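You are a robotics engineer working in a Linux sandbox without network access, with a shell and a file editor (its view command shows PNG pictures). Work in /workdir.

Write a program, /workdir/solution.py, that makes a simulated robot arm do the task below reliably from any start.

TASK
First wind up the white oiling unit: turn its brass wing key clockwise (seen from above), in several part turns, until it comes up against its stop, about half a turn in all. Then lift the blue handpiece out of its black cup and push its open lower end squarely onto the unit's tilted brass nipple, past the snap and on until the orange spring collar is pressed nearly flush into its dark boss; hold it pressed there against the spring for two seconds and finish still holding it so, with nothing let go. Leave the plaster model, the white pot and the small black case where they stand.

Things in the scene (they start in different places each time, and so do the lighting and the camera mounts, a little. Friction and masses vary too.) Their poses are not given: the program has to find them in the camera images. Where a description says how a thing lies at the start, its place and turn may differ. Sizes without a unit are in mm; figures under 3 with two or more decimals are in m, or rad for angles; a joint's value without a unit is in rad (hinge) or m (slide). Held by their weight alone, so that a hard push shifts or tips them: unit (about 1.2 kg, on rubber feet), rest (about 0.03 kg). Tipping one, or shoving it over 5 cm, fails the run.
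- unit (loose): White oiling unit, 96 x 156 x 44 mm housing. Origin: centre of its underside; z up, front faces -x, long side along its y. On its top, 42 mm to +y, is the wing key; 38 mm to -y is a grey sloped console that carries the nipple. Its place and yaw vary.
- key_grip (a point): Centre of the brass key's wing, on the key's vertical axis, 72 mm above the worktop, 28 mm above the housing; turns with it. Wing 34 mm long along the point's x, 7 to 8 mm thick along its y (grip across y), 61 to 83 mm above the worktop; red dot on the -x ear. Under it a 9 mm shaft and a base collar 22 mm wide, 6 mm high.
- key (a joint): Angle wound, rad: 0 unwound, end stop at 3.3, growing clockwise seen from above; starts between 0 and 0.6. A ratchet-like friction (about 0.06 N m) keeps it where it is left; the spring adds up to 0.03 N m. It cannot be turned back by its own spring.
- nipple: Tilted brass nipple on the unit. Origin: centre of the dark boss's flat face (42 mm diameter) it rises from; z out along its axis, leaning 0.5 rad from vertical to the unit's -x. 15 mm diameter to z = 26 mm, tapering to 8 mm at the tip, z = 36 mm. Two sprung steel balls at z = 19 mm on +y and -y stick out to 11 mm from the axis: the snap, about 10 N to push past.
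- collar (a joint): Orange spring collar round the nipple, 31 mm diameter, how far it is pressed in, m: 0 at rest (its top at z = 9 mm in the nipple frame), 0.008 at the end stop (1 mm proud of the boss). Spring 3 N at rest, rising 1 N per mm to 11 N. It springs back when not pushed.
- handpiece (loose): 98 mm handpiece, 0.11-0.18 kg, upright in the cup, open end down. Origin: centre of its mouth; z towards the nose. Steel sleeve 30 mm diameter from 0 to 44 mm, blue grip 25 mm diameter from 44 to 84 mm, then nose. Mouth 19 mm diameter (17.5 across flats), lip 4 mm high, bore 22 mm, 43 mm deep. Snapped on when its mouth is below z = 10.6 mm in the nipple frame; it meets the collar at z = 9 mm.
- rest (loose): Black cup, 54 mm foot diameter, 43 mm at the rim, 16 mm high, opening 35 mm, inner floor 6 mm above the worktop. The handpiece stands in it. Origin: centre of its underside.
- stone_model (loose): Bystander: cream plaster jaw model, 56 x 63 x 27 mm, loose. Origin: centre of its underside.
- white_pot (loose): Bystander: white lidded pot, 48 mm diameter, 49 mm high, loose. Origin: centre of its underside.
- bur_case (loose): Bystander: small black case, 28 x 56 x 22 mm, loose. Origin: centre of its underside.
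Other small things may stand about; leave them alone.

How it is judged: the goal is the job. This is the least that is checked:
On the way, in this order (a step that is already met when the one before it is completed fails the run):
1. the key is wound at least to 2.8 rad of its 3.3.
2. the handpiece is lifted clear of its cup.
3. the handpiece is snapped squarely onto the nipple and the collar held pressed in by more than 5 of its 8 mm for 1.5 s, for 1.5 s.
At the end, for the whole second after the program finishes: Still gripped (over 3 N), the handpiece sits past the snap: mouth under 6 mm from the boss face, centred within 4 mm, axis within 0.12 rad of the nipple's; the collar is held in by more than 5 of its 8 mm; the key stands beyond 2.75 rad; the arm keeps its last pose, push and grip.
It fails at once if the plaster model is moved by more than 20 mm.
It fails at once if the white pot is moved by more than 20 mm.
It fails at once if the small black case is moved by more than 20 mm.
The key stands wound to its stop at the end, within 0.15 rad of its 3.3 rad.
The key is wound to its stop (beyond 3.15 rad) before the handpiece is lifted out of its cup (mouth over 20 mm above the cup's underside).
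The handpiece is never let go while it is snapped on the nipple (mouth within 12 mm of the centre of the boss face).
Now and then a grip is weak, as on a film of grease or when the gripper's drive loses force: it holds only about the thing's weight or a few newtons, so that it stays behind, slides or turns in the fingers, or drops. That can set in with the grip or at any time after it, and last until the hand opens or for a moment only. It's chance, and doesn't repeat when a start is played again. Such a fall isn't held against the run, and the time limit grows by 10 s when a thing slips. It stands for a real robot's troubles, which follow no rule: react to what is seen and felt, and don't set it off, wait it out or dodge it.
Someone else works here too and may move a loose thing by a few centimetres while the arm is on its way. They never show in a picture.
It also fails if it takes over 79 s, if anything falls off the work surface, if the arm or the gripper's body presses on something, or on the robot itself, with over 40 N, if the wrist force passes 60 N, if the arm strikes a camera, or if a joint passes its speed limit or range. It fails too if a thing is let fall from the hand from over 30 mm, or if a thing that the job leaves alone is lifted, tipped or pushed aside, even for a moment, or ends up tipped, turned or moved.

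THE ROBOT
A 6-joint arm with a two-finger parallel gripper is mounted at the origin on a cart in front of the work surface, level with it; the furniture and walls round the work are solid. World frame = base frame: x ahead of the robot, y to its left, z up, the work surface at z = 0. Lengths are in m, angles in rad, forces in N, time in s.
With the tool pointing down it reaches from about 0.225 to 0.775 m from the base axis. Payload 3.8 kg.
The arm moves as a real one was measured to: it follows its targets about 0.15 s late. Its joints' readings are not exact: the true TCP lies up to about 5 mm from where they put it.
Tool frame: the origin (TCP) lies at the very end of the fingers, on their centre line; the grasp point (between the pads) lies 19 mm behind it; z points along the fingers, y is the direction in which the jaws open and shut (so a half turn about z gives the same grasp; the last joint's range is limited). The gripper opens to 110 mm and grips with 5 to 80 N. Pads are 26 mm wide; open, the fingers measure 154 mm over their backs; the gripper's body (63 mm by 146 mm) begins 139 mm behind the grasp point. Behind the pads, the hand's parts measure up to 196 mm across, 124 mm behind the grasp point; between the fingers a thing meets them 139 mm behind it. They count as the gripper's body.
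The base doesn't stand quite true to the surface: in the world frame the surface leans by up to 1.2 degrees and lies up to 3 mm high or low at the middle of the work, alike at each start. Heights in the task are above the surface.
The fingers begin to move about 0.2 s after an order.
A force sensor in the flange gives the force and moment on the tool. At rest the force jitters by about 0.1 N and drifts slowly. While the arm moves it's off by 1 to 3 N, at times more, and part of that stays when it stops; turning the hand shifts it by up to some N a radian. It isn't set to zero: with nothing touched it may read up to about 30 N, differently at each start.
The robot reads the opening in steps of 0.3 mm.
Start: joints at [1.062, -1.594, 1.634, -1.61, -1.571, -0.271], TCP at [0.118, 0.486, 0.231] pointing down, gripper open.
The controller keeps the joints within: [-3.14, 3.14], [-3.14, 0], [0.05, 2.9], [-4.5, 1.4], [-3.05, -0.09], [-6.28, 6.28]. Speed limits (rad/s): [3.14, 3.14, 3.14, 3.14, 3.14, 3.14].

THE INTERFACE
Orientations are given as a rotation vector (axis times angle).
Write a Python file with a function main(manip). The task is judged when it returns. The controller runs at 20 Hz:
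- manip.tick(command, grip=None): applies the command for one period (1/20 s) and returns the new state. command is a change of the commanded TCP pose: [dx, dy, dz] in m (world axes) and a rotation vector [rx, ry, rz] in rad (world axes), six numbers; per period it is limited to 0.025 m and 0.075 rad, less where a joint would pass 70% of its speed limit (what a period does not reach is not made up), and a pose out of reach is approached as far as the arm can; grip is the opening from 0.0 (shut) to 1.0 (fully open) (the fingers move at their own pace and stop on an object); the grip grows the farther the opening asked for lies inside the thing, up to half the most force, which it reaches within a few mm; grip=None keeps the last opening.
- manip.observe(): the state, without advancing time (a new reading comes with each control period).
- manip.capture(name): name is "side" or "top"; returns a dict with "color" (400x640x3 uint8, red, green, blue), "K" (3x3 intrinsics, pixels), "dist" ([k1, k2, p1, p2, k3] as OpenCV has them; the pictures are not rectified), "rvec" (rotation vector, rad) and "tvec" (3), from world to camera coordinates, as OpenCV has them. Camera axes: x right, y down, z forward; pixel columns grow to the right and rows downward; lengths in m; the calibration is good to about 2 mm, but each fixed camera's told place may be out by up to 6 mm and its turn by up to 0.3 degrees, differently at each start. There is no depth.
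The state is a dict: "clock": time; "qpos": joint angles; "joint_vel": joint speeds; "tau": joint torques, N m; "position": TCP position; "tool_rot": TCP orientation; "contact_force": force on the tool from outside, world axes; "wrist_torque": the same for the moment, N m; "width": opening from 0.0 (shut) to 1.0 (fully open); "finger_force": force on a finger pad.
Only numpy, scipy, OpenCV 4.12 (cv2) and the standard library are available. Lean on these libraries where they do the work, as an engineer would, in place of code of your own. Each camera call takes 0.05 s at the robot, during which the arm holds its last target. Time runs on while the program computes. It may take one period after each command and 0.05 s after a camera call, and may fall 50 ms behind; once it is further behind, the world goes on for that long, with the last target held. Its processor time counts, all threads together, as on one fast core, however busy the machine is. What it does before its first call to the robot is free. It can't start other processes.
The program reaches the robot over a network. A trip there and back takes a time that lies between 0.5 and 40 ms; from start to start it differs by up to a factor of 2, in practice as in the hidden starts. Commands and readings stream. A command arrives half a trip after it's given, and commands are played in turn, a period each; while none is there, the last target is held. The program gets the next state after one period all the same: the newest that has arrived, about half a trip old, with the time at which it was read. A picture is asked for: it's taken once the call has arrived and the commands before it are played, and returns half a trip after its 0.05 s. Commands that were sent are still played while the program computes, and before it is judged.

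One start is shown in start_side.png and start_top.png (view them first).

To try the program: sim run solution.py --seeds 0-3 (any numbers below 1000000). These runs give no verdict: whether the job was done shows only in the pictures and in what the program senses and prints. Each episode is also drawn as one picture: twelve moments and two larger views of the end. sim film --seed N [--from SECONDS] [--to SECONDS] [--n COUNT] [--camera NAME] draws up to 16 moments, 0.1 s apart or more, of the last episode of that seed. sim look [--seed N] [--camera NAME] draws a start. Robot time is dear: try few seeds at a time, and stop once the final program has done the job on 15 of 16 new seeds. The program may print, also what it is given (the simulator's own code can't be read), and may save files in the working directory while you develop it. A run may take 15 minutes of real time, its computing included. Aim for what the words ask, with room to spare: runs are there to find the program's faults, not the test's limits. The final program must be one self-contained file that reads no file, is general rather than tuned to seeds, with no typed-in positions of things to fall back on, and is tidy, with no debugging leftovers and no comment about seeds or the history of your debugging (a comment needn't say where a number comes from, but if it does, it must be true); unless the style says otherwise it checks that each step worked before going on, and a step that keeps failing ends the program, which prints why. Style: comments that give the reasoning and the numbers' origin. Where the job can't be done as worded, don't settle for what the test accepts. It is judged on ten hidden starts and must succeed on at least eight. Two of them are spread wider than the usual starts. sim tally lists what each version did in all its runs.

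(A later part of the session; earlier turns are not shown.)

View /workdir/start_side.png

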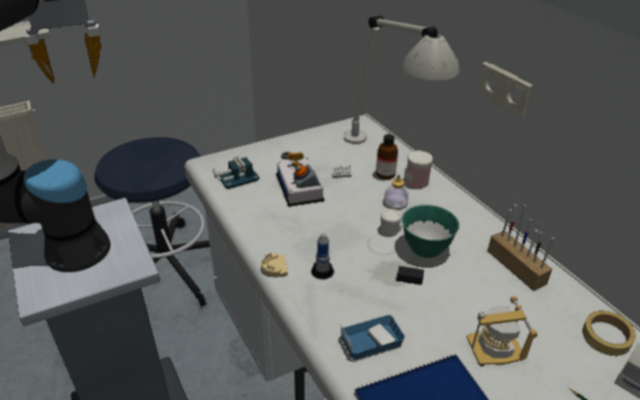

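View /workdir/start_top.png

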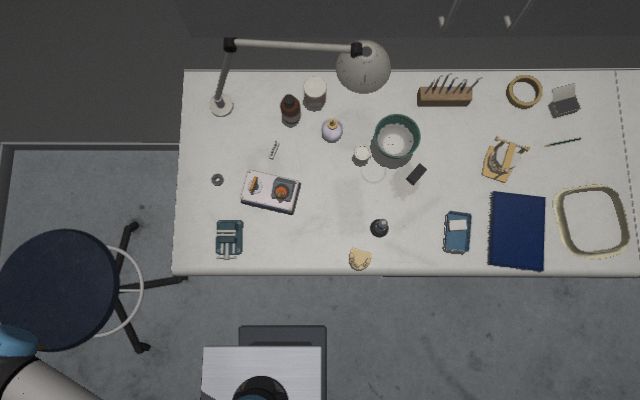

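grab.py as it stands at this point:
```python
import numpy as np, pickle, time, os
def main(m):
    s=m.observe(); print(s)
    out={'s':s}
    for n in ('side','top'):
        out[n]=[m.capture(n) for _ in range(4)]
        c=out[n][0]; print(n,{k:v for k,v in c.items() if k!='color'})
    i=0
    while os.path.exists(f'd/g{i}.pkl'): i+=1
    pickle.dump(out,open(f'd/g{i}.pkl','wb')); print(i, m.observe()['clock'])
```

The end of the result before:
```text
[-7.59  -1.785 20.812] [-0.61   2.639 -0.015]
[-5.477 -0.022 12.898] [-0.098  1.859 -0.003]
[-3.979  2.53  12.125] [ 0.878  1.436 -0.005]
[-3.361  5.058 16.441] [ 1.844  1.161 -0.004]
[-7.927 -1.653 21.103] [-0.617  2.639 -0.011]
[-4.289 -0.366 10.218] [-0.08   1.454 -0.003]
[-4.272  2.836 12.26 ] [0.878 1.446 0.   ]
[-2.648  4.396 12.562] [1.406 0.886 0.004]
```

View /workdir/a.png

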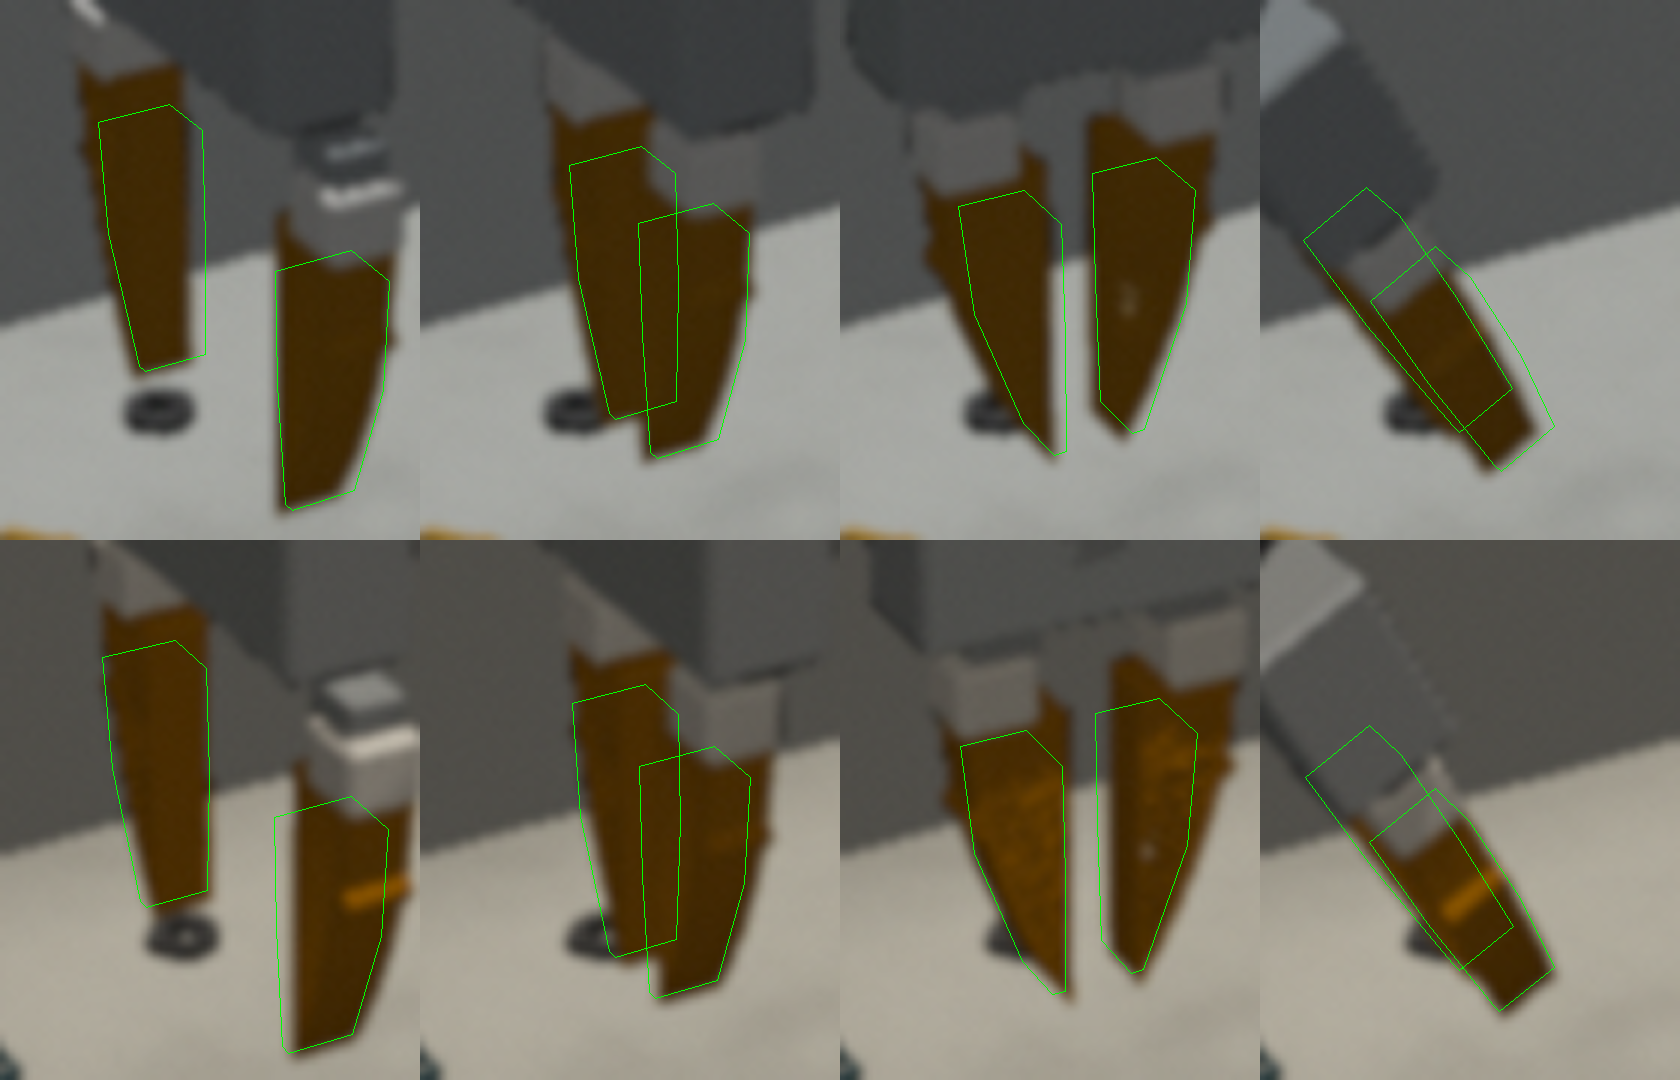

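```bash
cd /workdir; cat > p1.py <<'E'
"""Wind the oiling unit's key, then press the handpiece onto the unit's nipple.

The cameras resolve about 2.7 mm per pixel and may be out by 10 mm; the nipple
forgives about 4 mm. So things are found by fitting drawn models to the pictures,
and winding the key, which tells by touch where its axis is, also serves to
correct the cameras. Every contact is made slowly and yields to sideways force.

Models are written in mm, everything else in m, rad, N and s.
"""
import cv2
import numpy as np
from scipy.spatial.transform import Rotation

cv2.setNumThreads(1)    # the processor time of all threads is charged to the run

MM = 1e-3
DT = 0.05

# The worktop's height and lean are alike at each start. This plane was fitted to
# fingertip touches at four places; the height is felt again in each run.
TOP_POINT = np.array([0.525, -0.09, 0.0025])
UP = np.array([-0.0205, -0.0037, 1.0]) / np.linalg.norm([0.0205, 0.0037, 1.0])
LEAN = Rotation.align_vectors([UP], [[0, 0, 1]])[0]
REACH = 0.775

# From the task's description.
KEY_CENTRE = np.array([0, 42, 72]) * MM
KEY_STOP = 3.3
WING = 8 * MM
LID = 44 * MM
NIPPLE_LEAN = 0.5
NIPPLE_TIP = 36 * MM
CUP_FLOOR = 6 * MM
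GRIP_WIDTH = 25 * MM
# Centre of the boss face in the unit's frame: y is given, x and z were fitted to pictures.
BOSS = np.array([-3.5, -38, 74]) * MM
# The fingertips hold the handpiece this far from its mouth. The pads then cover the
# blue grip and end 2 mm above the sleeve's shoulder, which backs up the push.
HELD_AT = 46 * MM


class Failure(Exception):
    """A step that could not be done; the text says why."""


def rot(axis, angle):
    return Rotation.from_euler(axis, angle)


def wrap(angle, period=2 * np.pi):
    return (angle + period / 2) % period - period / 2


def height(point):
    return (point - TOP_POINT) @ UP


def on_top(xy, above=0.0):
    """The point `above` the worktop, along its normal, from the place xy on it."""
    drop = (np.asarray(xy[:2]) - TOP_POINT[:2]) @ UP[:2] / UP[2]
    return np.array([xy[0], xy[1], TOP_POINT[2] - drop]) + above * UP


def at_height(point, above):
    return point + (above - height(point)) * UP


def pointing_down(yaw):
    return LEAN * rot("z", yaw) * rot("x", np.pi)


# ---------------------------------------------------------------------------
# Models. A model is a list of convex parts (name, corners, is_wall), painted in
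# order; a wall is left out when it faces away. Sizes that the task doesn't give
# were fitted to pictures.

def ring(diameter, z):
    a = np.linspace(0, 2 * np.pi, 14, endpoint=False)
    return np.c_[diameter / 2 * np.cos(a), diameter / 2 * np.sin(a), np.full(14, z)] * MM


def rect(x0, x1, y0, y1, z):
    return np.array([[x0, y0, z], [x1, y0, z], [x1, y1, z], [x0, y1, z]]) * MM


def solid(name, *outlines):
    return [(name, np.vstack(outlines), False)]


def walls(name, low, high):
    return [(f"{name} {i}", np.array([low[i - 1], low[i], high[i], high[i - 1]]), True)
            for i in range(4)]


def placed(parts, turn, origin):
    matrix = turn.as_matrix().T
    return [(name, corners @ matrix + origin, wall) for name, corners, wall in parts]


def _housing():
    low, high = rect(-44.3, 44.3, -74, 74, 10.5), rect(-44.3, 44.3, -74, 74, 42)
    lid = rect(-41.5, 41.5, -71, 71, 44)
    stripe = np.array([[-44.3, 61, 14], [-44.3, -61, 14], [-44.3, -61, 32], [-44.3, 61, 32]]) * MM
    return (solid("plinth", rect(-47.3, 47.3, -77.7, 77.7, 0.3), rect(-47.3, 47.3, -77.7, 77.7, 10.5))
            + walls("wall", low, high) + walls("bevel", high, lid) + solid("lid", lid)
            + [("stripe", stripe, True)])


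def _console():
    lean = rot("y", -NIPPLE_LEAN)
    slope = lean.apply(rect(-18.5, 24, -27.3, 27.3, -7)) + BOSS
    nipple = (solid("boss", ring(42, -7), ring(42, 0))
              + solid("collar side", ring(31, 0), ring(31, 9)) + solid("collar", ring(31, 9))
              + solid("nipple", ring(15, 9), ring(15, 26), ring(8, 36))
              + solid("ball", ring(8, 19) + [0, 7 * MM, 0]) + solid("ball", ring(8, 19) - [0, 7 * MM, 0]))
    return (walls("console", rect(-19.5, 40.5, -67.4, -8.6, 44), slope) + solid("console top", slope)
            + placed(nipple, lean, BOSS))


HOUSING, CONSOLE = _housing(), _console()
KEY = (solid("dial", ring(41.5, 44.5)) + solid("boss key", ring(22, 44), ring(22, 50))
       + solid("wing shaft", ring(9, 50), ring(9, 62))
       + solid("wing", *(rect(-x, x, -3.75, 3.75, z) for x, z in ((17, 61), (21.7, 70), (21.7, 74), (17, 83))))
       + solid("wing top", rect(-17, 17, -3.75, 3.75, 83)))
CUP = solid("cup", ring(53.5, 0), ring(43, 16))
SHANK = (solid("sleeve", ring(30, 10), ring(30, 32)) + solid("band", ring(30, 32), ring(30, 37))
         + solid("sleeve shoulder", ring(30, 37), ring(30, 40), ring(25, 48))
         + solid("grip", ring(25, 48), ring(25, 83.5)) + solid("nose", ring(24, 83.5), ring(11, 98)))
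FINGER = solid("finger", rect(-13, 13, 0, 4, 0), rect(-15, 15, 0, 21, -50),
               rect(-16, 16, 0, 35, -85), rect(-16, 16, 0, 35, -110))

# Rough colours relative to the worktop's, by the first word of a part's name.
# They only have to pick a starting pose; the fit measures the true ones.
PALETTE = {
    "back": (1, 1, 1), "plinth": (.15, .15, .15), "wall": (.6, .6, .57), "bevel": (.9, .9, .87),
    "lid": (1.05, 1.05, 1), "stripe": (.12, .2, .35), "dial": (.75, .75, .75), "boss": (.22, .22, .24),
    "wing": (.65, .43, .1), "console": (.35, .36, .38), "collar": (.95, .35, .05),
    "nipple": (.55, .38, .12), "ball": (.5, .42, .35), "cup": (.08, .08, .08),
    "sleeve": (.38, .38, .39), "band": (.2, .25, .35), "grip": (.07, .16, .33),
    "nose": (.55, .55, .55), "finger": (.45, .27, .03),
}


def unit_frame(pose):
    """A unit's pose is (x, y, yaw, key angle)."""
    return LEAN * rot("z", pose[2]), on_top(pose)


def unit_point(pose, local):
    turn, origin = unit_frame(pose)
    return origin + turn.apply(local)


def unit_with(local, point, yaw, key):
    """The unit's pose that puts its point `local` at `point`."""
    return np.r_[(point - (LEAN * rot("z", yaw)).apply(local))[:2], yaw, key]


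def unit_model(pose):
    key = placed(KEY, rot("z", -pose[3]), KEY_CENTRE * [1, 1, 0])
    return placed(HOUSING + key + CONSOLE, *unit_frame(pose))


def handpiece_model(turn, mouth, eye):
    """The handpiece, painted from its far end to the end that faces the camera."""
    parts = solid("sleeve", ring(30, 0), ring(30, 10)) + SHANK
    if turn.apply([0, 0, 1]) @ (eye - mouth) > 0:
        parts = parts + solid("nose tip", ring(11, 98))
    else:
        parts = parts[::-1] + solid("boss mouth", ring(19, 0))
    return placed(parts, turn, mouth)


def cupped_model(xy):
    """The handpiece standing in its cup, whose rim hides the lowest 10 mm."""
    return (placed(CUP, LEAN, on_top(xy))
            + placed(SHANK + solid("nose tip", ring(11, 98)), LEAN, on_top(xy, CUP_FLOOR)))


def in_hand(hold):
    """Turn and mouth of the handpiece in the tool frame.

    Flat pads leave it three freedoms, hold = (across the pads, out of the fingers,
    pitch about the jaws' axis), counted at the point HELD_AT on its axis.
    """
    turn = rot("y", np.pi + hold[2])
    return turn, np.array([hold[0], 0, hold[1]]) - turn.apply([0, 0, HELD_AT])


def hand_model(turn, tcp, opening, eye, hold=None):
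    """The two fingers, with the handpiece between them if `hold` is given."""
    if turn.apply([0, 1, 0]) @ (eye - tcp) > 0:
        sides = (np.pi, 0)
    else:
        sides = (0, np.pi)
    far, near = (placed(placed(FINGER, rot("z", 0), [0, opening / 2, 0]), turn * rot("z", a), tcp)
                 for a in sides)
    if hold is None:
        return far + near
    piece_turn, mouth = in_hand(hold)
    return far + handpiece_model(turn * piece_turn, tcp + turn.apply(mouth), eye) + near


# ---------------------------------------------------------------------------
# Seeing.

class Camera:
    """A fixed camera, its last picture, and the correction of its told place."""

    def __init__(self, manip, name, blur):
        self.manip, self.name = manip, name
        self.blur = blur    # of an edge in self.light, in pixels
        self.shift = np.zeros(3)

    def snap(self):
        shot = self.manip.capture(self.name)
        self.K, self.dist, self.rvec, self.tvec = (
            np.array(shot[k], float) for k in ("K", "dist", "rvec", "tvec"))
        self.matrix = cv2.Rodrigues(self.rvec)[0]
        # The worktop is the brightest large surface. Dividing by its colour takes
        # out the strength and the tint of the lighting.
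        colour = shot["color"].astype(np.float32)
        white = np.percentile(colour[::4, ::4].reshape(-1, 3), 87, axis=0)
        self.colour = colour / white.astype(np.float32)
        # Edges mix in proportion to light, not to pixel values: undo the gamma.
        self.light = cv2.GaussianBlur(cv2.pow(self.colour, 2.2), (0, 0), 0.6)
        return self

    @property
    def eye(self):
        return self.shift - self.matrix.T @ self.tvec

    def project(self, points):
        points = np.reshape(points, (-1, 3)) - self.shift
        return cv2.projectPoints(points, self.rvec, self.tvec, self.K, self.dist)[0].reshape(-1, 2)

    def locate(self, pixels, above):
        """The points seen at `pixels` that lie `above` the worktop."""
        pixels = np.array(pixels, float).reshape(-1, 1, 2)
        flat = cv2.undistortPoints(pixels, self.K, self.dist).reshape(-1, 2)
        rays = np.c_[flat, np.ones(len(flat))] @ self.matrix
        return self.eye + rays * ((above - height(self.eye)) / (rays @ UP))[:, None]

    def correct(self, seen, true):
        """Move the camera across its line of sight, so that it sees `seen` at `true`."""
        ray = (seen - self.eye) / np.linalg.norm(seen - self.eye)
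        self.shift = self.shift + (true - seen) - ((true - seen) @ ray) * ray

    def orange_spots(self):
        """Centres of the collar-coloured blobs, largest first. Brass is far less red."""
        r, g, b = cv2.split(self.colour)
        mask = ((r > 2.1 * g) & (r > 4 * b) & (r > 0.3)).astype(np.uint8)
        _, _, stats, centres = cv2.connectedComponentsWithStats(cv2.dilate(mask, None))
        area = stats[1:, cv2.CC_STAT_AREA]
        return [centres[1 + i] for i in np.argsort(-area)[:3] if area[i] > 30]

    def blue_points(self, above):
        """Places within reach where a patch of blue no wider than the grip is seen."""
        r, g, b = cv2.split(self.colour)
        mask = ((b > 1.9 * r) & (b > 1.4 * g) & (b > 0.12)).astype(np.uint8)
        mask = cv2.morphologyEx(mask, cv2.MORPH_TOPHAT, np.ones((19, 19), np.uint8))
        rows, columns = np.nonzero(cv2.erode(mask, None)[::2, ::2])
        if len(rows) == 0:
            return []
        points = self.locate(2 * np.c_[columns, rows], above)
        return [p for p in points if p[0] > 0.25 and np.hypot(*p[:2]) < REACH]


class Patch:
    """The piece of a camera's picture around a model, and drawings to compare with it."""

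    def __init__(self, camera, focus, margin, detail):
        self.camera, self.detail = camera, detail
        pixels = camera.project(np.vstack([corners for _, corners, _ in focus]))
        size = np.array(camera.colour.shape[1::-1])
        self.low = np.clip(np.floor(pixels.min(0)) - margin, 0, size - 8).astype(int)
        high = np.clip(np.ceil(pixels.max(0)) + margin, self.low + 8, size).astype(int)
        self.window = np.s_[self.low[1]:high[1], self.low[0]:high[0]]
        self.w, self.h = high - self.low

    def draw(self, parts, names):
        """Each sub-pixel's part, as its index in `names`; 0 is the background."""
        pixels = self.camera.project(np.vstack([corners for _, corners, _ in parts]))
        pixels = np.round(((pixels - self.low + 0.5) * self.detail - 0.5) * 16).astype(np.int32)
        labels = np.zeros((self.h * self.detail, self.w * self.detail), np.uint8)
        start = 0
        for name, corners, wall in parts:
            outline = pixels[start:start + len(corners)]
            start += len(corners)
            if not wall or cv2.contourArea(outline, True) < 0:
                cv2.fillConvexPoly(labels, cv2.convexHull(outline), names.index(name), cv2.LINE_8, 4)
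        return labels

    def coverage(self, parts, names):
        """How much of each pixel each part covers, blurred as the camera blurs."""
        n = self.detail
        pixel = np.arange(self.h * n)[:, None] // n * self.w + np.arange(self.w * n) // n
        count = np.bincount((pixel * len(names) + self.draw(parts, names)).ravel(),
                            minlength=self.h * self.w * len(names))
        share = count.astype(np.float32).reshape(self.h, self.w, -1) / n ** 2
        return cv2.GaussianBlur(share, (5, 5), self.camera.blur).reshape(-1, len(names))


def part_names(parts):
    return list(dict.fromkeys(["back"] + [name for name, _, _ in parts]))


def likeness(camera, parts):
    """In how many pixels the model, in its rough colours, beats bare worktop."""
    patch, names = Patch(camera, parts, 1, 2), part_names(parts)
    colours = np.array([PALETTE[name.split()[0]] for name in names], np.float32)
    drawn = cv2.resize(colours[patch.draw(parts, names)], (patch.w, patch.h), interpolation=cv2.INTER_AREA)
    seen = camera.colour[patch.window]

    def agreement(picture):
        # Brightness is left more freedom than hue, because shadows change it.
        error = seen - picture
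        grey = error.mean(2)
        hue = ((error - grey[..., None]) ** 2).sum(2)
        return (1 / (1 + (grey / 0.2) ** 2 + hue / 0.1 ** 2)).sum()
    return agreement(drawn) - agreement(1.0)


def fit(camera, model, guess, steps, focus=None):
    """Refine a model's parameters until its drawing matches the picture.

    `steps` holds each parameter's scale, about a third of a pixel, or 0 to keep it.
    Each Gauss-Newton round first solves for the colour of every part, so the
    lighting needn't be known, and gives little weight to pixels that disagree,
    such as shadows. Returns the parameters and the share of the model's pixels
    that disagree.
    """
    values, steps = np.array(guess, float), np.array(steps, float)
    names = part_names(model(values))
    patch = Patch(camera, focus or model(values), 6, 4)
    picture = camera.light[patch.window]
    seen = picture.reshape(-1, 3)
    slope = (seen + 0.03) ** -0.545 / 2.2    # of the gamma curve: dark detail counts too
    encoded = np.clip(160 * picture ** (1 / 2.2), 0, 255).astype(np.uint8)
    trust = np.ones((len(seen), 1), np.float32)
    moves = np.diag(steps)[steps != 0]
    for _ in range(12):
        cover = patch.coverage(model(values), names)
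        inside = cover[:, 0] < 0.98
        back = cv2.inpaint(encoded, inside.reshape(patch.h, -1).astype(np.uint8), 2, cv2.INPAINT_TELEA)
        back = (back.reshape(-1, 3).astype(np.float32) / 160) ** 2.2
        share, rest = cover[:, 1:], seen - cover[:, :1] * back
        mean = share.T @ seen / (share.sum(0)[:, None] + 1e-3)
        colours = np.empty_like(mean)
        for c in range(3):
            # A slight pull to the mean colour settles parts that are all but hidden.
            weighted = share * (trust * slope[:, [c]] ** 2)
            colours[:, c] = np.linalg.solve(weighted.T @ share + 0.3 * np.eye(len(mean)),
                                            weighted.T @ rest[:, c] + 0.3 * mean[:, c])
        error = (rest - share @ colours) * slope
        trust = 1 / (1 + (error ** 2).sum(1, keepdims=True) / 0.15 ** 2)
        columns = []
        for move in moves:
            change = (patch.coverage(model(values + move), names)
                      - patch.coverage(model(values - move), names)) / 2
            columns.append(((change[:, 1:] @ colours + change[:, :1] * back) * slope * trust ** 0.5).ravel())
        jacobian = np.array(columns).T
        step = np.linalg.solve(jacobian.T @ jacobian + 0.002 * np.eye(len(moves)),
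                               jacobian.T @ (error * trust ** 0.5).ravel())
        # The colours absorb part of each error, so a plain step falls short.
        values += np.clip(1.5 * step, -3, 3) @ moves
        if np.abs(step).max() < 0.08:
            break
    return values, float(1 - trust[inside].mean())


def find_unit(camera, key=None, last=None, hand=()):
    """The unit's pose: its place from the orange collar, its yaw by trial, then a fit.

    A key angle that is given is kept. `hand` holds parts that may hide the unit.
    """
    collar = BOSS + rot("y", -NIPPLE_LEAN).apply([0, 0, 6 * MM])
    if last is None:
        yaws, guesses = np.arange(-np.pi, np.pi, 0.12), []
    else:
        yaws, guesses = last[2] + np.arange(-0.8, 0.81, 0.1), [last]
    for spot in camera.orange_spots():
        point = camera.locate(spot, collar[2])[0]
        if np.hypot(*point[:2]) < REACH:
            # The key starts between 0 and 0.6.
            guesses += [unit_with(collar, point, yaw, 0.3 if key is None else key) for yaw in yaws]
    if not guesses:
        raise Failure(f"the {camera.name} camera doesn't see the unit")

    def model(pose):
        return unit_model(pose) + list(hand)
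    guess = max(guesses, key=lambda pose: likeness(camera, model(pose)))
    pose, misfit = fit(camera, model, guess, [MM, MM, 0.02, 0.06 if key is None else 0], unit_model(guess))
    if misfit > 0.5:
        raise Failure(f"the unit's model doesn't match the {camera.name} picture")
    return pose


def find_cupped(camera, near=None, within=0.0, hand=()):
    """Where the handpiece stands in its cup, or None if it isn't seen so."""
    if camera.name == "side":
        guesses = [at_height(p, 0)[:2] for p in camera.blue_points(68 * MM)]
    else:
        # From above hardly any blue shows, so a grid of places is tried.
        grid = np.arange(-within, within + MM, 4 * MM)
        guesses = [near + [dx, dy] for dx in grid for dy in grid]
    guesses = [xy for xy in guesses if near is None or np.linalg.norm(xy - near) < within]
    if not guesses:
        return None

    def model(xy):
        return cupped_model(xy) + list(hand)
    guess = max(guesses, key=lambda xy: likeness(camera, model(xy)))
    xy, misfit = fit(camera, model, guess, [MM, MM], cupped_model(guess))
    return xy
E
cat > t1.py <<'E'
from p1 import *
import p1,pickle,time
np.set_printoptions(precision=4,suppress=True,linewidth=200)
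f0=p1.fit
def f(*a,**k):
    t=time.time();r=f0(*a,**k);print('   fit',a[0].name,r[0],'from',np.array(a[2]),'mis %.2f'%r[1],'like %.0f'%likeness(a[0],a[1](r[0])),'t %.2f'%(time.time()-t));return r
p1.fit=f
class M:
    def capture(s,n): return s.d[n]
m=M();top=Camera(m,'top',.65);side=Camera(m,'side',1.1)
for i in range(4):
    g=pickle.load(open(f'd/g{i}.pkl','rb'));m.d={n:g[n][0] for n in('top','side')}
    t=time.time();top.snap();side.snap();print(time.time()-t);u=find_unit(top);find_unit(side,u[3],u);print(time.time()-t)
    c=find_cupped(side);print(len(side.blue_points(.068)),time.time()-t);find_cupped(top,c,.025);print(time.time()-t)
E
OMP_NUM_THREADS=1 OPENBLAS_NUM_THREADS=1 python3 t1.py
```

```text
0.046695709228515625
   fit top [ 0.4568 -0.0779 -0.3426  0.4816] from [ 0.4587 -0.079  -0.2616  0.3   ] mis 0.22 like 415 t 0.15
   fit side [ 0.4472 -0.0827 -0.3366  0.4816] from [ 0.4501 -0.0844 -0.3426  0.4816] mis 0.14 like 860 t 0.08
0.4149620532989502
   fit side [ 0.4397 -0.3163] from [ 0.4398 -0.3136] mis 0.07 like 467 t 0.03
28 0.4755825996398926
   fit top [ 0.4485 -0.3121] from [ 0.4507 -0.3133] mis 0.12 like 177 t 0.02
0.5812976360321045
0.03412008285522461
   fit top [ 0.5151 -0.0805 -0.0996  0.4008] from [ 0.5146 -0.0807 -0.0216  0.3   ] mis 0.23 like 412 t 0.09
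   fit side [ 0.5129 -0.0764 -0.1008  0.4008] from [ 0.5128 -0.0812 -0.0996  0.4008] mis 0.16 like 947 t 0.12
0.36495041847229004
   fit side [ 0.4149 -0.3215] from [ 0.4131 -0.3251] mis 0.11 like 468 t 0.02
32 0.41944050788879395
   fit top [ 0.4166 -0.3245] from [ 0.4179 -0.3265] mis 0.21 like 172 t 0.01
0.508955717086792
0.030905961990356445
   fit top [ 0.5159 -0.1528  0.3152  0.2322] from [ 0.5181 -0.1514  0.3384  0.3   ] mis 0.21 like 418 t 0.17
   fit side [ 0.5201 -0.1702  0.3099  0.2322] from [ 0.5204 -0.1753  0.3152  0.2322] mis 0.16 like 872 t 0.12
0.45678281784057617
   fit side [ 0.4832 -0.4579] from [ 0.4836 -0.4554] mis 0.11 like 473 t 0.02
26 0.51119065284729
   fit top [ 0.479  -0.4414] from [ 0.4782 -0.4429] mis 0.13 like 190 t 0.01
0.6059653759002686
0.03281140327453613
   fit top [ 0.5917 -0.0279 -0.2525  0.0547] from [ 0.5917 -0.0291 -0.1416  0.3   ] mis 0.17 like 539 t 0.11
   fit side [ 0.5912 -0.0333 -0.2625  0.0547] from [ 0.5917 -0.0279 -0.2525  0.0547] mis 0.12 like 716 t 0.08
0.36325669288635254
   fit side [ 0.5637 -0.3505] from [ 0.562  -0.3504] mis 0.06 like 404 t 0.02
16 0.40281224250793457
   fit top [ 0.5648 -0.3479] from [ 0.5667 -0.3475] mis 0.09 like 160 t 0.01
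0.4928927421569824
```

```bash
cd /workdir; cat > p2.py <<'E'


# ---------------------------------------------------------------------------
# Moving and feeling.

class Arm:
    """Keeps the commanded pose and gives forces relative to the last tare."""

    OPENING = 110 * MM
    # The moment is read about a point this far behind the TCP (from touching the
    # worktop). Divided by this lever it gives sideways force five times more
    # quietly than the force reading does.
    LEVER = 0.341

    def __init__(self, manip):
        self.manip = manip
        self.state = manip.observe()
        self.error = np.zeros(3)    # reading minus true TCP, as far as it has been felt
        self.goal, self.goal_turn = self.tcp, self.turn
        self.jaws = self.OPENING
        self.zero = np.zeros((2, 3))

    @property
    def tcp(self):
        return self.state["position"] - self.error

    @property
    def turn(self):
        return Rotation.from_rotvec(self.state["tool_rot"])

    @property
    def opening(self):
        return self.state["width"] * self.OPENING

    @property
    def clock(self):
        return self.state["clock"]

    def step(self, goal=None, turn=None):
        goal = self.goal if goal is None else np.array(goal)
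        turn = self.goal_turn if turn is None else turn
        change = np.r_[goal - self.goal, (turn * self.goal_turn.inv()).as_rotvec()]
        self.state = self.manip.tick(change, float(np.clip(self.jaws / self.OPENING, 0, 1)))
        self.goal, self.goal_turn = goal, turn

    def wait(self, seconds):
        for _ in range(round(seconds / DT)):
            self.step()

    def set_jaws(self, opening, seconds=0.5):
        self.jaws = opening
        self.wait(seconds)

    def _raw(self):
        return self.turn.inv().apply([self.state["contact_force"], self.state["wrist_torque"]])

    def tare(self):
        """The sensor's offset turns with the hand, so it is kept in the tool frame."""
        readings = []
        for _ in range(4):
            self.step()
            readings.append(self._raw())
        self.zero = np.mean(readings, axis=0)

    def wrench(self):
        return self.turn.apply(self._raw() - self.zero)

    def side_force(self):
        """The force across the fingers at their tips, from the moment."""
        return np.cross(self.wrench()[1], self.turn.apply([0, 0, 1])) / self.LEVER

    def move(self, goal, turn=None, speed=0.35, limit=None, over=0.0):
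        """Move smoothly to a pose, arching by `over`; False if a force beyond `limit` stopped it."""
        start, start_turn = self.goal, self.goal_turn
        swing = ((start_turn if turn is None else turn) * start_turn.inv()).as_rotvec()
        distance = np.linalg.norm(goal - start) + over
        # This ramp peaks at 1.5 times its mean speed; the root bounds the
        # acceleration to 1.5 m/s2, and 1.35 rad/s is within a period's limit.
        seconds = max(1.5 * distance / speed, 1.5 * np.linalg.norm(swing) / 1.35, 2 * distance ** 0.5, 0.15)
        for u in np.linspace(0, 1, int(np.ceil(seconds / DT)) + 1)[1:]:
            s = u * u * (3 - 2 * u)
            self.step(start + s * (goal - start) + 4 * s * (1 - s) * over * UP,
                      Rotation.from_rotvec(s * swing) * start_turn)
            if limit is not None and np.linalg.norm(self.wrench()[0]) > limit:
                self.step(self.tcp)
                return False
        return True

    def travel(self, goal, turn=None, speed=0.35, over=0.0):
        """Move through free space and come to rest there."""
        for _ in range(3):
            self.move(goal, turn, speed, over=over)
            self.wait(0.3)
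            turn, over = self.goal_turn, 0.0
            if np.linalg.norm(self.tcp - goal) < 1.5 * MM and (self.turn * turn.inv()).magnitude() < 0.01:
                return
            # The controller drops what a joint can't follow: take up its real pose.
            self.wait(0.3)
            self.goal, self.goal_turn = self.tcp, self.turn
        raise Failure(f"the arm can't reach {np.round(goal, 3)}")

    def rise(self, above):
        if height(self.goal) < above:
            self.move(at_height(self.goal, above))

    def feel(self, direction, distance, speed, force):
        """Creep along `direction` until something pushes back; the TCP at first touch, or None."""
        # Five more periods let the lagging arm finish the way.
        steps = int(np.ceil(distance / speed / DT))
        for i in range(steps + 5):
            self.step(self.goal + direction * speed * DT * (i < steps))
            push = -self.wrench()[0] @ direction
            if push > force:
                # Arm and contact together give about 1 mm to 11 N.
                touch = self.tcp - direction * push / 11 * MM
                self.step(touch)
                return touch
        return None

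    def choose(self, turns, goal, then_clockwise=0.0):
        """Of equivalent hand turns the nearest that keeps the last joint well in range."""
        base = wrap(np.arctan2(goal[1], goal[0]) - np.arctan2(self.goal[1], self.goal[0]))

        def cost(turn):
            swing = (turn * self.goal_turn.inv()).as_rotvec()
            last_joint = self.state["qpos"][5] + base - swing[2] + then_clockwise
            return np.linalg.norm(swing) + 10 * max(0, abs(last_joint) - 5)
        return min(turns, key=cost)


# ---------------------------------------------------------------------------
# The job.

class Job:
    CLEAR = 135 * MM    # above all that stands in the work area (nipple 107 mm, handpiece 104 mm)

    def __init__(self, manip):
        self.arm = Arm(manip)
        self.top, self.side = Camera(manip, "top", 0.65), Camera(manip, "side", 1.1)
        self.unit = None    # (x, y, yaw, key angle)
        self.cup = None     # (x, y)
        self.hold = None    # see in_hand()

    def say(self, text):
        print(f"{self.arm.clock:5.1f} s  {text}")

    def hand(self, hold=None):
        return hand_model(self.arm.turn, self.arm.tcp, self.arm.opening, self.side.eye, hold)

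    def survey(self):
        """Look with both cameras while the arm is out of the way, and make them agree."""
        self.arm.jaws = 44 * MM
        above = find_unit(self.top.snap())
        aside = find_unit(self.side.snap(), above[3], above)
        # The side camera's slanting view magnifies its error, so it counts less.
        self.unit = 0.65 * above + 0.35 * aside
        for camera, seen in ((self.top, above), (self.side, aside)):
            camera.correct(unit_point(seen, KEY_CENTRE), unit_point(self.unit, KEY_CENTRE))
        self.cup = find_cupped(self.side)
        if self.cup is None:
            raise Failure("the handpiece isn't seen in its cup")
        self.say(f"unit at {self.unit.round(4)}, handpiece at {self.cup.round(4)}")

    def unit_moved(self):
        """Look again from the side (the arm hides the work from above) and follow a move."""
        seen = find_unit(self.side.snap(), self.unit[3], self.unit, self.hand(self.hold))
        self.say(f"DBG unit seen {((seen-self.unit)*1000).round(1)}")
        if np.linalg.norm(seen[:2] - self.unit[:2]) < 3 * MM and abs(seen[2] - self.unit[2]) < 0.03:
            return False
        self.unit = seen
        self.say(f"the unit has moved to {seen.round(4)}")
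        return True

    # --- the key

    def wing_turns(self):
        return [pointing_down(self.unit[2] - self.unit[3] + half) for half in (0, np.pi)]

    def straddle_key(self):
        """Bring the open fingers down on both sides of the wing, and feel the lid's height."""
        arm = self.arm
        for _ in range(5):
            key = unit_point(self.unit, KEY_CENTRE)
            arm.travel(at_height(key, 120 * MM), arm.choose(self.wing_turns(), key, KEY_STOP),
                       speed=0.45, over=0.1 * np.linalg.norm(key - arm.goal))
            if self.unit_moved():
                continue
            arm.tare()
            if arm.move(at_height(key, LID + 7 * MM), speed=0.07, limit=6):
                touch = arm.feel(-UP, 14 * MM, 0.008, 2.5)
                if touch is not None:
                    self.say(f"DBG lid {(height(touch)-LID)*1000:.1f}")
                    error = (height(touch) - LID) * UP
                    # The pads stop short of the shaft (to 61 mm), which is thicker than the wing.
                    arm.travel(at_height(key, 64 * MM) + error)
                    if not self.unit_moved():
                        arm.error, arm.goal = arm.error + error, arm.goal - error
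                        return
            arm.rise(120 * MM)
        raise Failure("the fingers don't get down beside the key")

    def yield_sideways(self):
        """The goal that lets off sideways force; slow enough for the arm's lag."""
        force = self.arm.side_force()
        size = np.linalg.norm(force)
        return self.arm.goal + force * np.clip(1 - 0.4 / max(size, 1e-6), 0, 6 / max(size, 1e-6)) * 0.05 * MM

    def grip_wing(self, doubt):
        """Close on the wing, which may be up to `doubt` off centre, without pushing the unit."""
        arm = self.arm
        across = arm.goal_turn.apply([0, 1, 0])
        arm.set_jaws(WING + 2 * doubt, 0.25)
        arm.tare()
        for _ in range(int(2 * doubt / (0.7 * MM)) + 6):
            arm.jaws = max(arm.jaws - 0.7 * MM, WING - 0.5 * MM)
            arm.step()
            push = arm.side_force() @ across
            if abs(push) > 0.8:
                # One pad has touched; the opening left tells how far off centre the wing is.
                self.say(f"DBG touch {push:.1f} off {(arm.opening-WING)*500:.1f}")
                arm.move(arm.goal + np.sign(push) * max(arm.opening - WING, 0) / 2 * across)
                break
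        arm.set_jaws(WING - 3 * MM, 0.3)
        self.relax()
        return abs(arm.opening - WING) < 2.5 * MM

    def relax(self):
        for i in range(20):
            self.arm.step(self.yield_sideways())
            if i >= 3 and np.linalg.norm(self.arm.side_force()) < 0.8:
                break

    def turn_key(self, until):
        """Turn the gripped key clockwise; tells whether it 'turned', 'stopped' or 'slipped'."""
        arm = self.arm
        start, first, closed = arm.turn, self.unit[3], arm.opening
        ordered, speed, outcome, late = first, 0.0, "turned", 0
        while late < 5:
            # The last 0.15 rad before the expected stop are crept, to meet it softly.
            speed = min(speed + 0.15, 0.9, max(0.2, 3 * (KEY_STOP - 0.15 - ordered)),
                        4 * (until - ordered) + 0.1)
            advance = min(speed * DT, until - ordered)
            ordered += advance
            late += advance == 0
            arm.step(self.yield_sideways(), Rotation.from_rotvec(-advance * UP) * arm.goal_turn)
            turned = -(arm.turn * start.inv()).as_rotvec() @ UP
            # Friction and spring come to 0.09 N m at most.
            if arm.wrench()[1] @ UP > 0.18:
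                outcome = "stopped"
                break
            if arm.opening > closed + 2 * MM:    # the wing is prising a weak grip open
                outcome = "slipped"
                break
        if outcome != "turned":
            arm.step(turn=arm.turn)
        # A wing lagging by an angle opens the 26 mm pads by 26 mm times that angle.
        self.unit[3] = first + turned - max(0.0, arm.opening - closed) / (26 * MM)
        return outcome

    def wind_key(self):
        """Wind in part turns, and find the key's axis from where each grip centres the hand."""
        arm = self.arm
        self.straddle_key()
        # A relaxed grip has the axis midway between the pads. Grips at different
        # headings, in a Kalman filter, fix it in both directions.
        axis, spread = arm.goal[:2].copy(), np.eye(2) * (4 * MM) ** 2

        def note_grip():
            nonlocal axis, spread
            across = arm.turn.apply([0, 1, 0])[:2]
            spread = spread + np.eye(2) * (0.2 * MM) ** 2
            gain = spread @ across / (across @ spread @ across + (0.4 * MM) ** 2)
            self.say(f"DBG innov {across @ (arm.tcp[:2] - axis)*1000:.2f} ff {arm.state['finger_force']:.1f} w {arm.opening*1000:.1f}")
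            axis = axis + gain * (across @ (arm.tcp[:2] - axis))
            spread = spread - np.outer(gain, across @ spread)

        for stroke in range(8):
            across = arm.goal_turn.apply([0, 1, 0])[:2]
            if not self.grip_wing(2.2 * np.sqrt(across @ spread @ across) + 1.5 * MM):
                self.say("the wing isn't flat between the pads; looking again")
                arm.set_jaws(44 * MM)
                arm.rise(120 * MM)
                self.straddle_key()
                axis, spread = arm.goal[:2].copy(), np.eye(2) * (4 * MM) ** 2
                continue
            note_grip()
            # The first part turn is short: the hand isn't yet centred along the wing.
            until = self.unit[3] + (0.7 if stroke == 0 else 1.2)
            outcome = self.turn_key(until if until < KEY_STOP - 0.4 else KEY_STOP + 0.25)
            self.say(f"part turn {stroke + 1}: {outcome} at {self.unit[3]:.2f} rad")
            if outcome != "slipped":
                self.relax()
                note_grip()
            arm.set_jaws(WING + 12 * MM, 0.35)
            if outcome == "stopped" and self.unit[3] > KEY_STOP - 0.12:
                break
            arm.move(at_height(np.r_[axis, arm.goal[2]], 64 * MM), arm.choose(self.wing_turns(), arm.goal))
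        else:
            raise Failure("the key doesn't come up against its stop")

        # The felt axis is free of camera error: correct the cameras by it.
        felt = at_height(np.r_[axis, arm.goal[2]], KEY_CENTRE[2])
        arm.jaws = 50 * MM
        arm.travel(at_height(arm.goal, self.CLEAR))
        seen = find_unit(self.side.snap(), self.unit[3], self.unit, self.hand())
        self.say(f"DBG felt-seen {((felt-unit_point(seen, KEY_CENTRE))*1000).round(1)} unit drift {((seen-self.unit)*1000).round(1)}")
        self.cup = self.cup + (felt - unit_point(seen, KEY_CENTRE))[:2]
        for camera in (self.top, self.side):
            camera.correct(unit_point(seen, KEY_CENTRE), felt)
        self.unit = unit_with(KEY_CENTRE, felt, seen[2], self.unit[3])

    # --- the handpiece

    def take_from_cup(self):
        arm = self.arm
        arm.jaws = 55 * MM
        for _ in range(5):
            # The jaws close along the side camera's line of sight: they centre the
            # handpiece in the direction in which that camera is least sure.
            sight = self.cup - self.side.eye[:2]
            yaw = np.arctan2(sight[1], sight[0]) - np.pi / 2
            hover = on_top(self.cup, self.CLEAR)
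            arm.travel(hover, arm.choose([pointing_down(yaw), pointing_down(yaw + np.pi)], hover))
            seen = find_cupped(self.side.snap(), self.cup, 0.09, self.hand())
            if seen is None:
                return False
            shift, self.cup = np.linalg.norm(seen - self.cup), seen
            self.say(f"DBG cup shift {shift*1000:.1f}")
            if shift > 6 * MM:
                self.say(f"the handpiece has moved to {seen.round(4)}")
                continue
            arm.tare()
            if arm.move(on_top(self.cup, CUP_FLOOR + HELD_AT), speed=0.1, limit=5):
                arm.set_jaws(GRIP_WIDTH + 10 * MM, 0.3)
                for _ in range(14):
                    arm.jaws -= 1.5 * MM
                    arm.step()
                arm.wait(0.25)
                self.say(f"DBG grip w {arm.opening*1000:.1f} ff {arm.state['finger_force']:.1f} F {arm.wrench()[0].round(1)} {arm.side_force().round(1)}")
                if abs(arm.opening - GRIP_WIDTH) < 2 * MM:
                    self.hold = np.zeros(3)
                    return True
            arm.set_jaws(55 * MM)
            arm.rise(self.CLEAR)
        return False

    def look_at_hold(self, scene):
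        arm, eye = self.arm, self.side.eye

        def held(values):
            tcp = arm.tcp + arm.turn.apply([values[0], 0, values[1]])
            return hand_model(arm.turn, tcp, arm.opening, eye, values[2:])
        guess = np.r_[0, 0, self.hold]
        focus = [p for p in held(guess) if p[0] != 'finger']
        values, misfit = fit(self.side, lambda v: scene + held(v), guess, [MM, MM, MM, MM, 0.03], focus)
        self.say(f"DBG hold {(values*1000).round(1)} {misfit:.2f}")
        return values

    def over_nipple(self, place, spin):
        """The TCP and turn that put the mouth at `place` in the nipple's frame."""
        frame = unit_frame(self.unit)[0] * rot("y", -NIPPLE_LEAN)
        piece_turn, mouth = in_hand(self.hold)
        turn = frame * rot("z", spin) * piece_turn.inv()
        return unit_point(self.unit, BOSS) + frame.apply(place) - turn.apply(mouth), turn

    def mount(self):
        arm = self.arm
        arm.travel(arm.goal + 35 * MM * UP, speed=0.1)
        self.side.snap()
        self.look_at_hold(placed(CUP, LEAN, on_top(self.cup)))
        arm.rise(self.CLEAR + HELD_AT)
        hover = np.array([0, 0, NIPPLE_TIP + 28 * MM])
        spin = min((0, np.pi), key=lambda a: (self.over_nipple(hover, a)[1] * arm.goal_turn.inv()).magnitude())
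        for _ in range(4):
            arm.travel(*self.over_nipple(hover, spin), speed=0.3)
            if not self.unit_moved():
                break
        values = self.look_at_hold(unit_model(self.unit))
        frame = unit_frame(self.unit)[0] * rot("y", -NIPPLE_LEAN)
        axis = frame.apply([0, 0, 1])
        arm.travel(self.over_nipple([0, 0, NIPPLE_TIP + 6 * MM], spin)[0])
        self.side.snap()
        arm.tare()
        origin = self.over_nipple([0, 0, 0], spin)[0]
        for i in range(200):
            z = (arm.tcp - origin) @ axis
            push = arm.wrench()[0] @ axis
            lat = frame.inv().apply(arm.side_force())
            if i % 2 == 0: self.say(f"DBG {(frame.inv().apply(arm.tcp-origin)*1000).round(1)} {push:.1f} {lat.round(1)} {arm.opening*1000:.1f}")
            if (z > 28 * MM and push > 7) or push > 17 or z < -8 * MM or (z < 8*MM and push > 13):
                break
            arm.step(self.yield_sideways() - axis * DT * (0.01 if z > 8 * MM else 0.005))
        for i in range(20):
            arm.step(self.yield_sideways())
        self.say(f"DBG {(frame.inv().apply(arm.tcp-origin)*1000).round(1)} {arm.wrench()[0] @ axis:.1f} {frame.inv().apply(arm.side_force()).round(1)}")
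        self.side.snap()


def main(manip):
    job = Job(manip)
    try:
        job.survey()
        job.wind_key()
        if job.take_from_cup():
            job.mount()
    except Failure as failure:
        job.say(f"giving up: {failure}")
E
cat > rec.py <<'E'

_main=main
def main(manip):
    import pickle,traceback,os
    class R:
        def __init__(s): s.L=[];s.C=[]
        def observe(s): return manip.observe()
        def tick(s,c,g=None):
            st=manip.tick(c,g);s.L.append(dict(st,g=g));return st
        def capture(s,n):
            c=manip.capture(n);j=s.job
            s.C.append(dict(c,name=n,state=j.arm.state,error=j.arm.error.copy(),shift=getattr(j,n).shift.copy(),unit=None if j.unit is None else j.unit.copy(),cup=j.cup,hold=j.hold));return c
    r=R();i0=Job.__init__
    def init(s,m): r.job=s;i0(s,m)
    Job.__init__=init
    try: _main(r)
    except Exception: print(traceback.format_exc())
    Job.__init__=i0
    tag='%05d'%(abs(r.L[0]['contact_force'][0])*1e4%1e5);print('log',tag)
    pickle.dump((r.L,r.C),open(f'd/r{tag}.pkl','wb'))
E
cat p1.py p2.py rec.py > dev.py; sim run dev.py --seeds 0-1
```

```text
seed 0: ran (70.23 s, 0.18 s of it while the program computed)
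  peaks (forces smoothed over 0.04 s; joint_speed as a share of its limit): {'wrist_N': 8.95, 'joint_speed': 0.54}
  printed:
      0.0 s  unit at [ 0.4534 -0.0797 -0.3397  0.4869], handpiece at [ 0.4459 -0.3143]
      2.9 s  DBG unit seen [ 0.2 -0.1  8.2  0. ]
      5.9 s  DBG lid -0.0
      6.5 s  DBG unit seen [ 0.  -0.8  6.5  0. ]
      8.5 s  DBG touch -1.0 off 1.5
      9.2 s  the wing isn't flat between the pads; looking again
     10.7 s  DBG unit seen [ 0.3 -0.1  8.2  0. ]
     13.6 s  DBG lid -0.0
     14.2 s  DBG unit seen [ 0.1 -0.8  6.9  0. ]
     16.3 s  DBG touch -0.9 off 1.5
     17.0 s  the wing isn't flat between the pads; looking again
     18.5 s  DBG unit seen [ 0.3 -0.1  8.3  0. ]
     21.4 s  DBG lid 0.1
     22.0 s  DBG unit seen [ 0.1 -0.8  7.   0. ]
     24.0 s  DBG touch -1.0 off 1.5
     24.8 s  the wing isn't flat between the pads; looking again
     26.3 s  DBG unit seen [ 0.2 -0.1  8.1  0. ]
     29.3 s  DBG lid -0.0
     29.9 s  DBG unit seen [ 0.1 -0.8  6.7  0. ]
     31.9 s  DBG touch -1.0 off 1.5
     32.6 s  the wing isn't flat between the pads; looking again
     34.1 s  DBG unit seen [ 0.3 -0.1  8.1  0. ]
     37.0 s  DBG lid -0.0
     37.6 s  DBG unit seen [ 0.  -0.8  6.5  0. ]
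     39.7 s  DBG touch -1.0 off 1.5
     40.4 s  the wing isn't flat between the pads; looking again
     41.9 s  DBG unit seen [ 0.3 -0.1  8.3  0. ]
     44.8 s  DBG lid -0.0
     45.4 s  DBG unit seen [ 0.  -0.8  6.5  0. ]
     47.4 s  DBG touch -1.0 off 1.5
     48.2 s  the wing isn't flat between the pads; looking again
     49.7 s  DBG unit seen [ 0.3 -0.1  8.2  0. ]
     52.6 s  DBG lid 0.1
     53.2 s  DBG unit seen [ 0.1 -0.8  6.8  0. ]
     55.2 s  DBG touch -1.0 off 1.5
     56.0 s  the wing isn't flat between the pads; looking again
     57.5 s  DBG unit seen [ 0.3 -0.1  8.   0. ]
     60.4 s  DBG lid -0.0
     61.0 s  DBG unit seen [ 0.  -0.8  6.7  0. ]
     63.0 s  DBG touch -1.0 off 1.5
     63.8 s  the wing isn't flat between the pads; looking again
     65.3 s  DBG unit seen [ 0.3 -0.1  7.9  0. ]
     68.2 s  DBG lid 0.0
     68.8 s  DBG unit seen [ 0.1 -0.8  6.8  0. ]
     68.8 s  giving up: the key doesn't come up against its stop
    log 33697
seed 1: ran (68.4 s, 0.31 s of it while the program computed)
  peaks (forces smoothed over 0.04 s; joint_speed as a share of its limit): {'wrist_N': 6.88, 'joint_speed': 0.36}
  printed:
      0.0 s  unit at [ 0.5174 -0.1589  0.3134  0.2318], handpiece at [ 0.4799 -0.4487]
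      3.3 s  DBG unit seen [-0.7 -0.5 -2.3  0. ]
      6.2 s  DBG lid 0.4
      6.8 s  DBG unit seen [-0.6 -0.2 -2.6  0. ]
      8.5 s  DBG touch -0.9 off 3.6
      9.2 s  the wing isn't flat between the pads; looking again
     10.7 s  DBG unit seen [-0.6 -0.3 -3.7  0. ]
     13.5 s  DBG lid 0.2
     14.1 s  DBG unit seen [-0.6 -0.3 -3.9  0. ]
     15.9 s  DBG touch -1.8 off 3.3
     16.7 s  the wing isn't flat between the pads; looking again
     18.2 s  DBG unit seen [-0.5 -0.4 -3.7  0. ]
     21.1 s  DBG lid -0.2
     21.7 s  DBG unit seen [-0.6 -0.1 -2.8  0. ]
     23.4 s  DBG touch -1.4 off 3.3
     24.2 s  the wing isn't flat between the pads; looking again
     25.7 s  DBG unit seen [-0.6 -0.4 -4.5  0. ]
     28.6 s  DBG lid 0.2
     29.2 s  DBG unit seen [-0.6 -0.1 -2.8  0. ]
     30.9 s  DBG touch -1.4 off 3.3
     31.7 s  the wing isn't flat between the pads; looking again
     33.2 s  DBG unit seen [-0.5 -0.4 -3.6  0. ]
     36.1 s  DBG lid -0.1
     36.7 s  DBG unit seen [-0.6 -0.1 -2.7  0. ]
     38.5 s  DBG touch -1.4 off 3.3
     39.2 s  the wing isn't flat between the pads; looking again
     40.7 s  DBG unit seen [-0.5 -0.5 -3.6  0. ]
     43.7 s  DBG lid -0.1
     44.3 s  DBG unit seen [-0.6 -0.1 -2.7  0. ]
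     46.1 s  DBG touch -1.4 off 3.3
     46.8 s  the wing isn't flat between the pads; looking again
     48.3 s  DBG unit seen [-0.6 -0.4 -4.   0. ]
     51.2 s  DBG lid -0.1
     51.8 s  DBG unit seen [-0.6 -0.2 -2.3  0. ]
     53.6 s  DBG touch -1.5 off 3.3
     54.4 s  the wing isn't flat between the pads; looking again
     55.9 s  DBG unit seen [-0.5 -0.4 -4.7  0. ]
     58.7 s  DBG lid 0.2
     59.3 s  DBG unit seen [-0.6 -0.1 -2.7  0. ]
     61.1 s  DBG touch -1.4 off 3.3
     61.9 s  the wing isn't flat between the pads; looking again
     63.4 s  DBG unit seen [-0.5 -0.5 -3.3  0. ]
     66.3 s  DBG lid -0.1
     66.9 s  DBG unit seen [-0.6 -0.2 -3.1  0. ]
     66.9 s  giving up: the key doesn't come up against its stop
    log 08829
seed 0 drawn, picture: /workdir/pics/film_9_0.png
seed 1 drawn, picture: /workdir/pics/film_9_1.png
2 run
```

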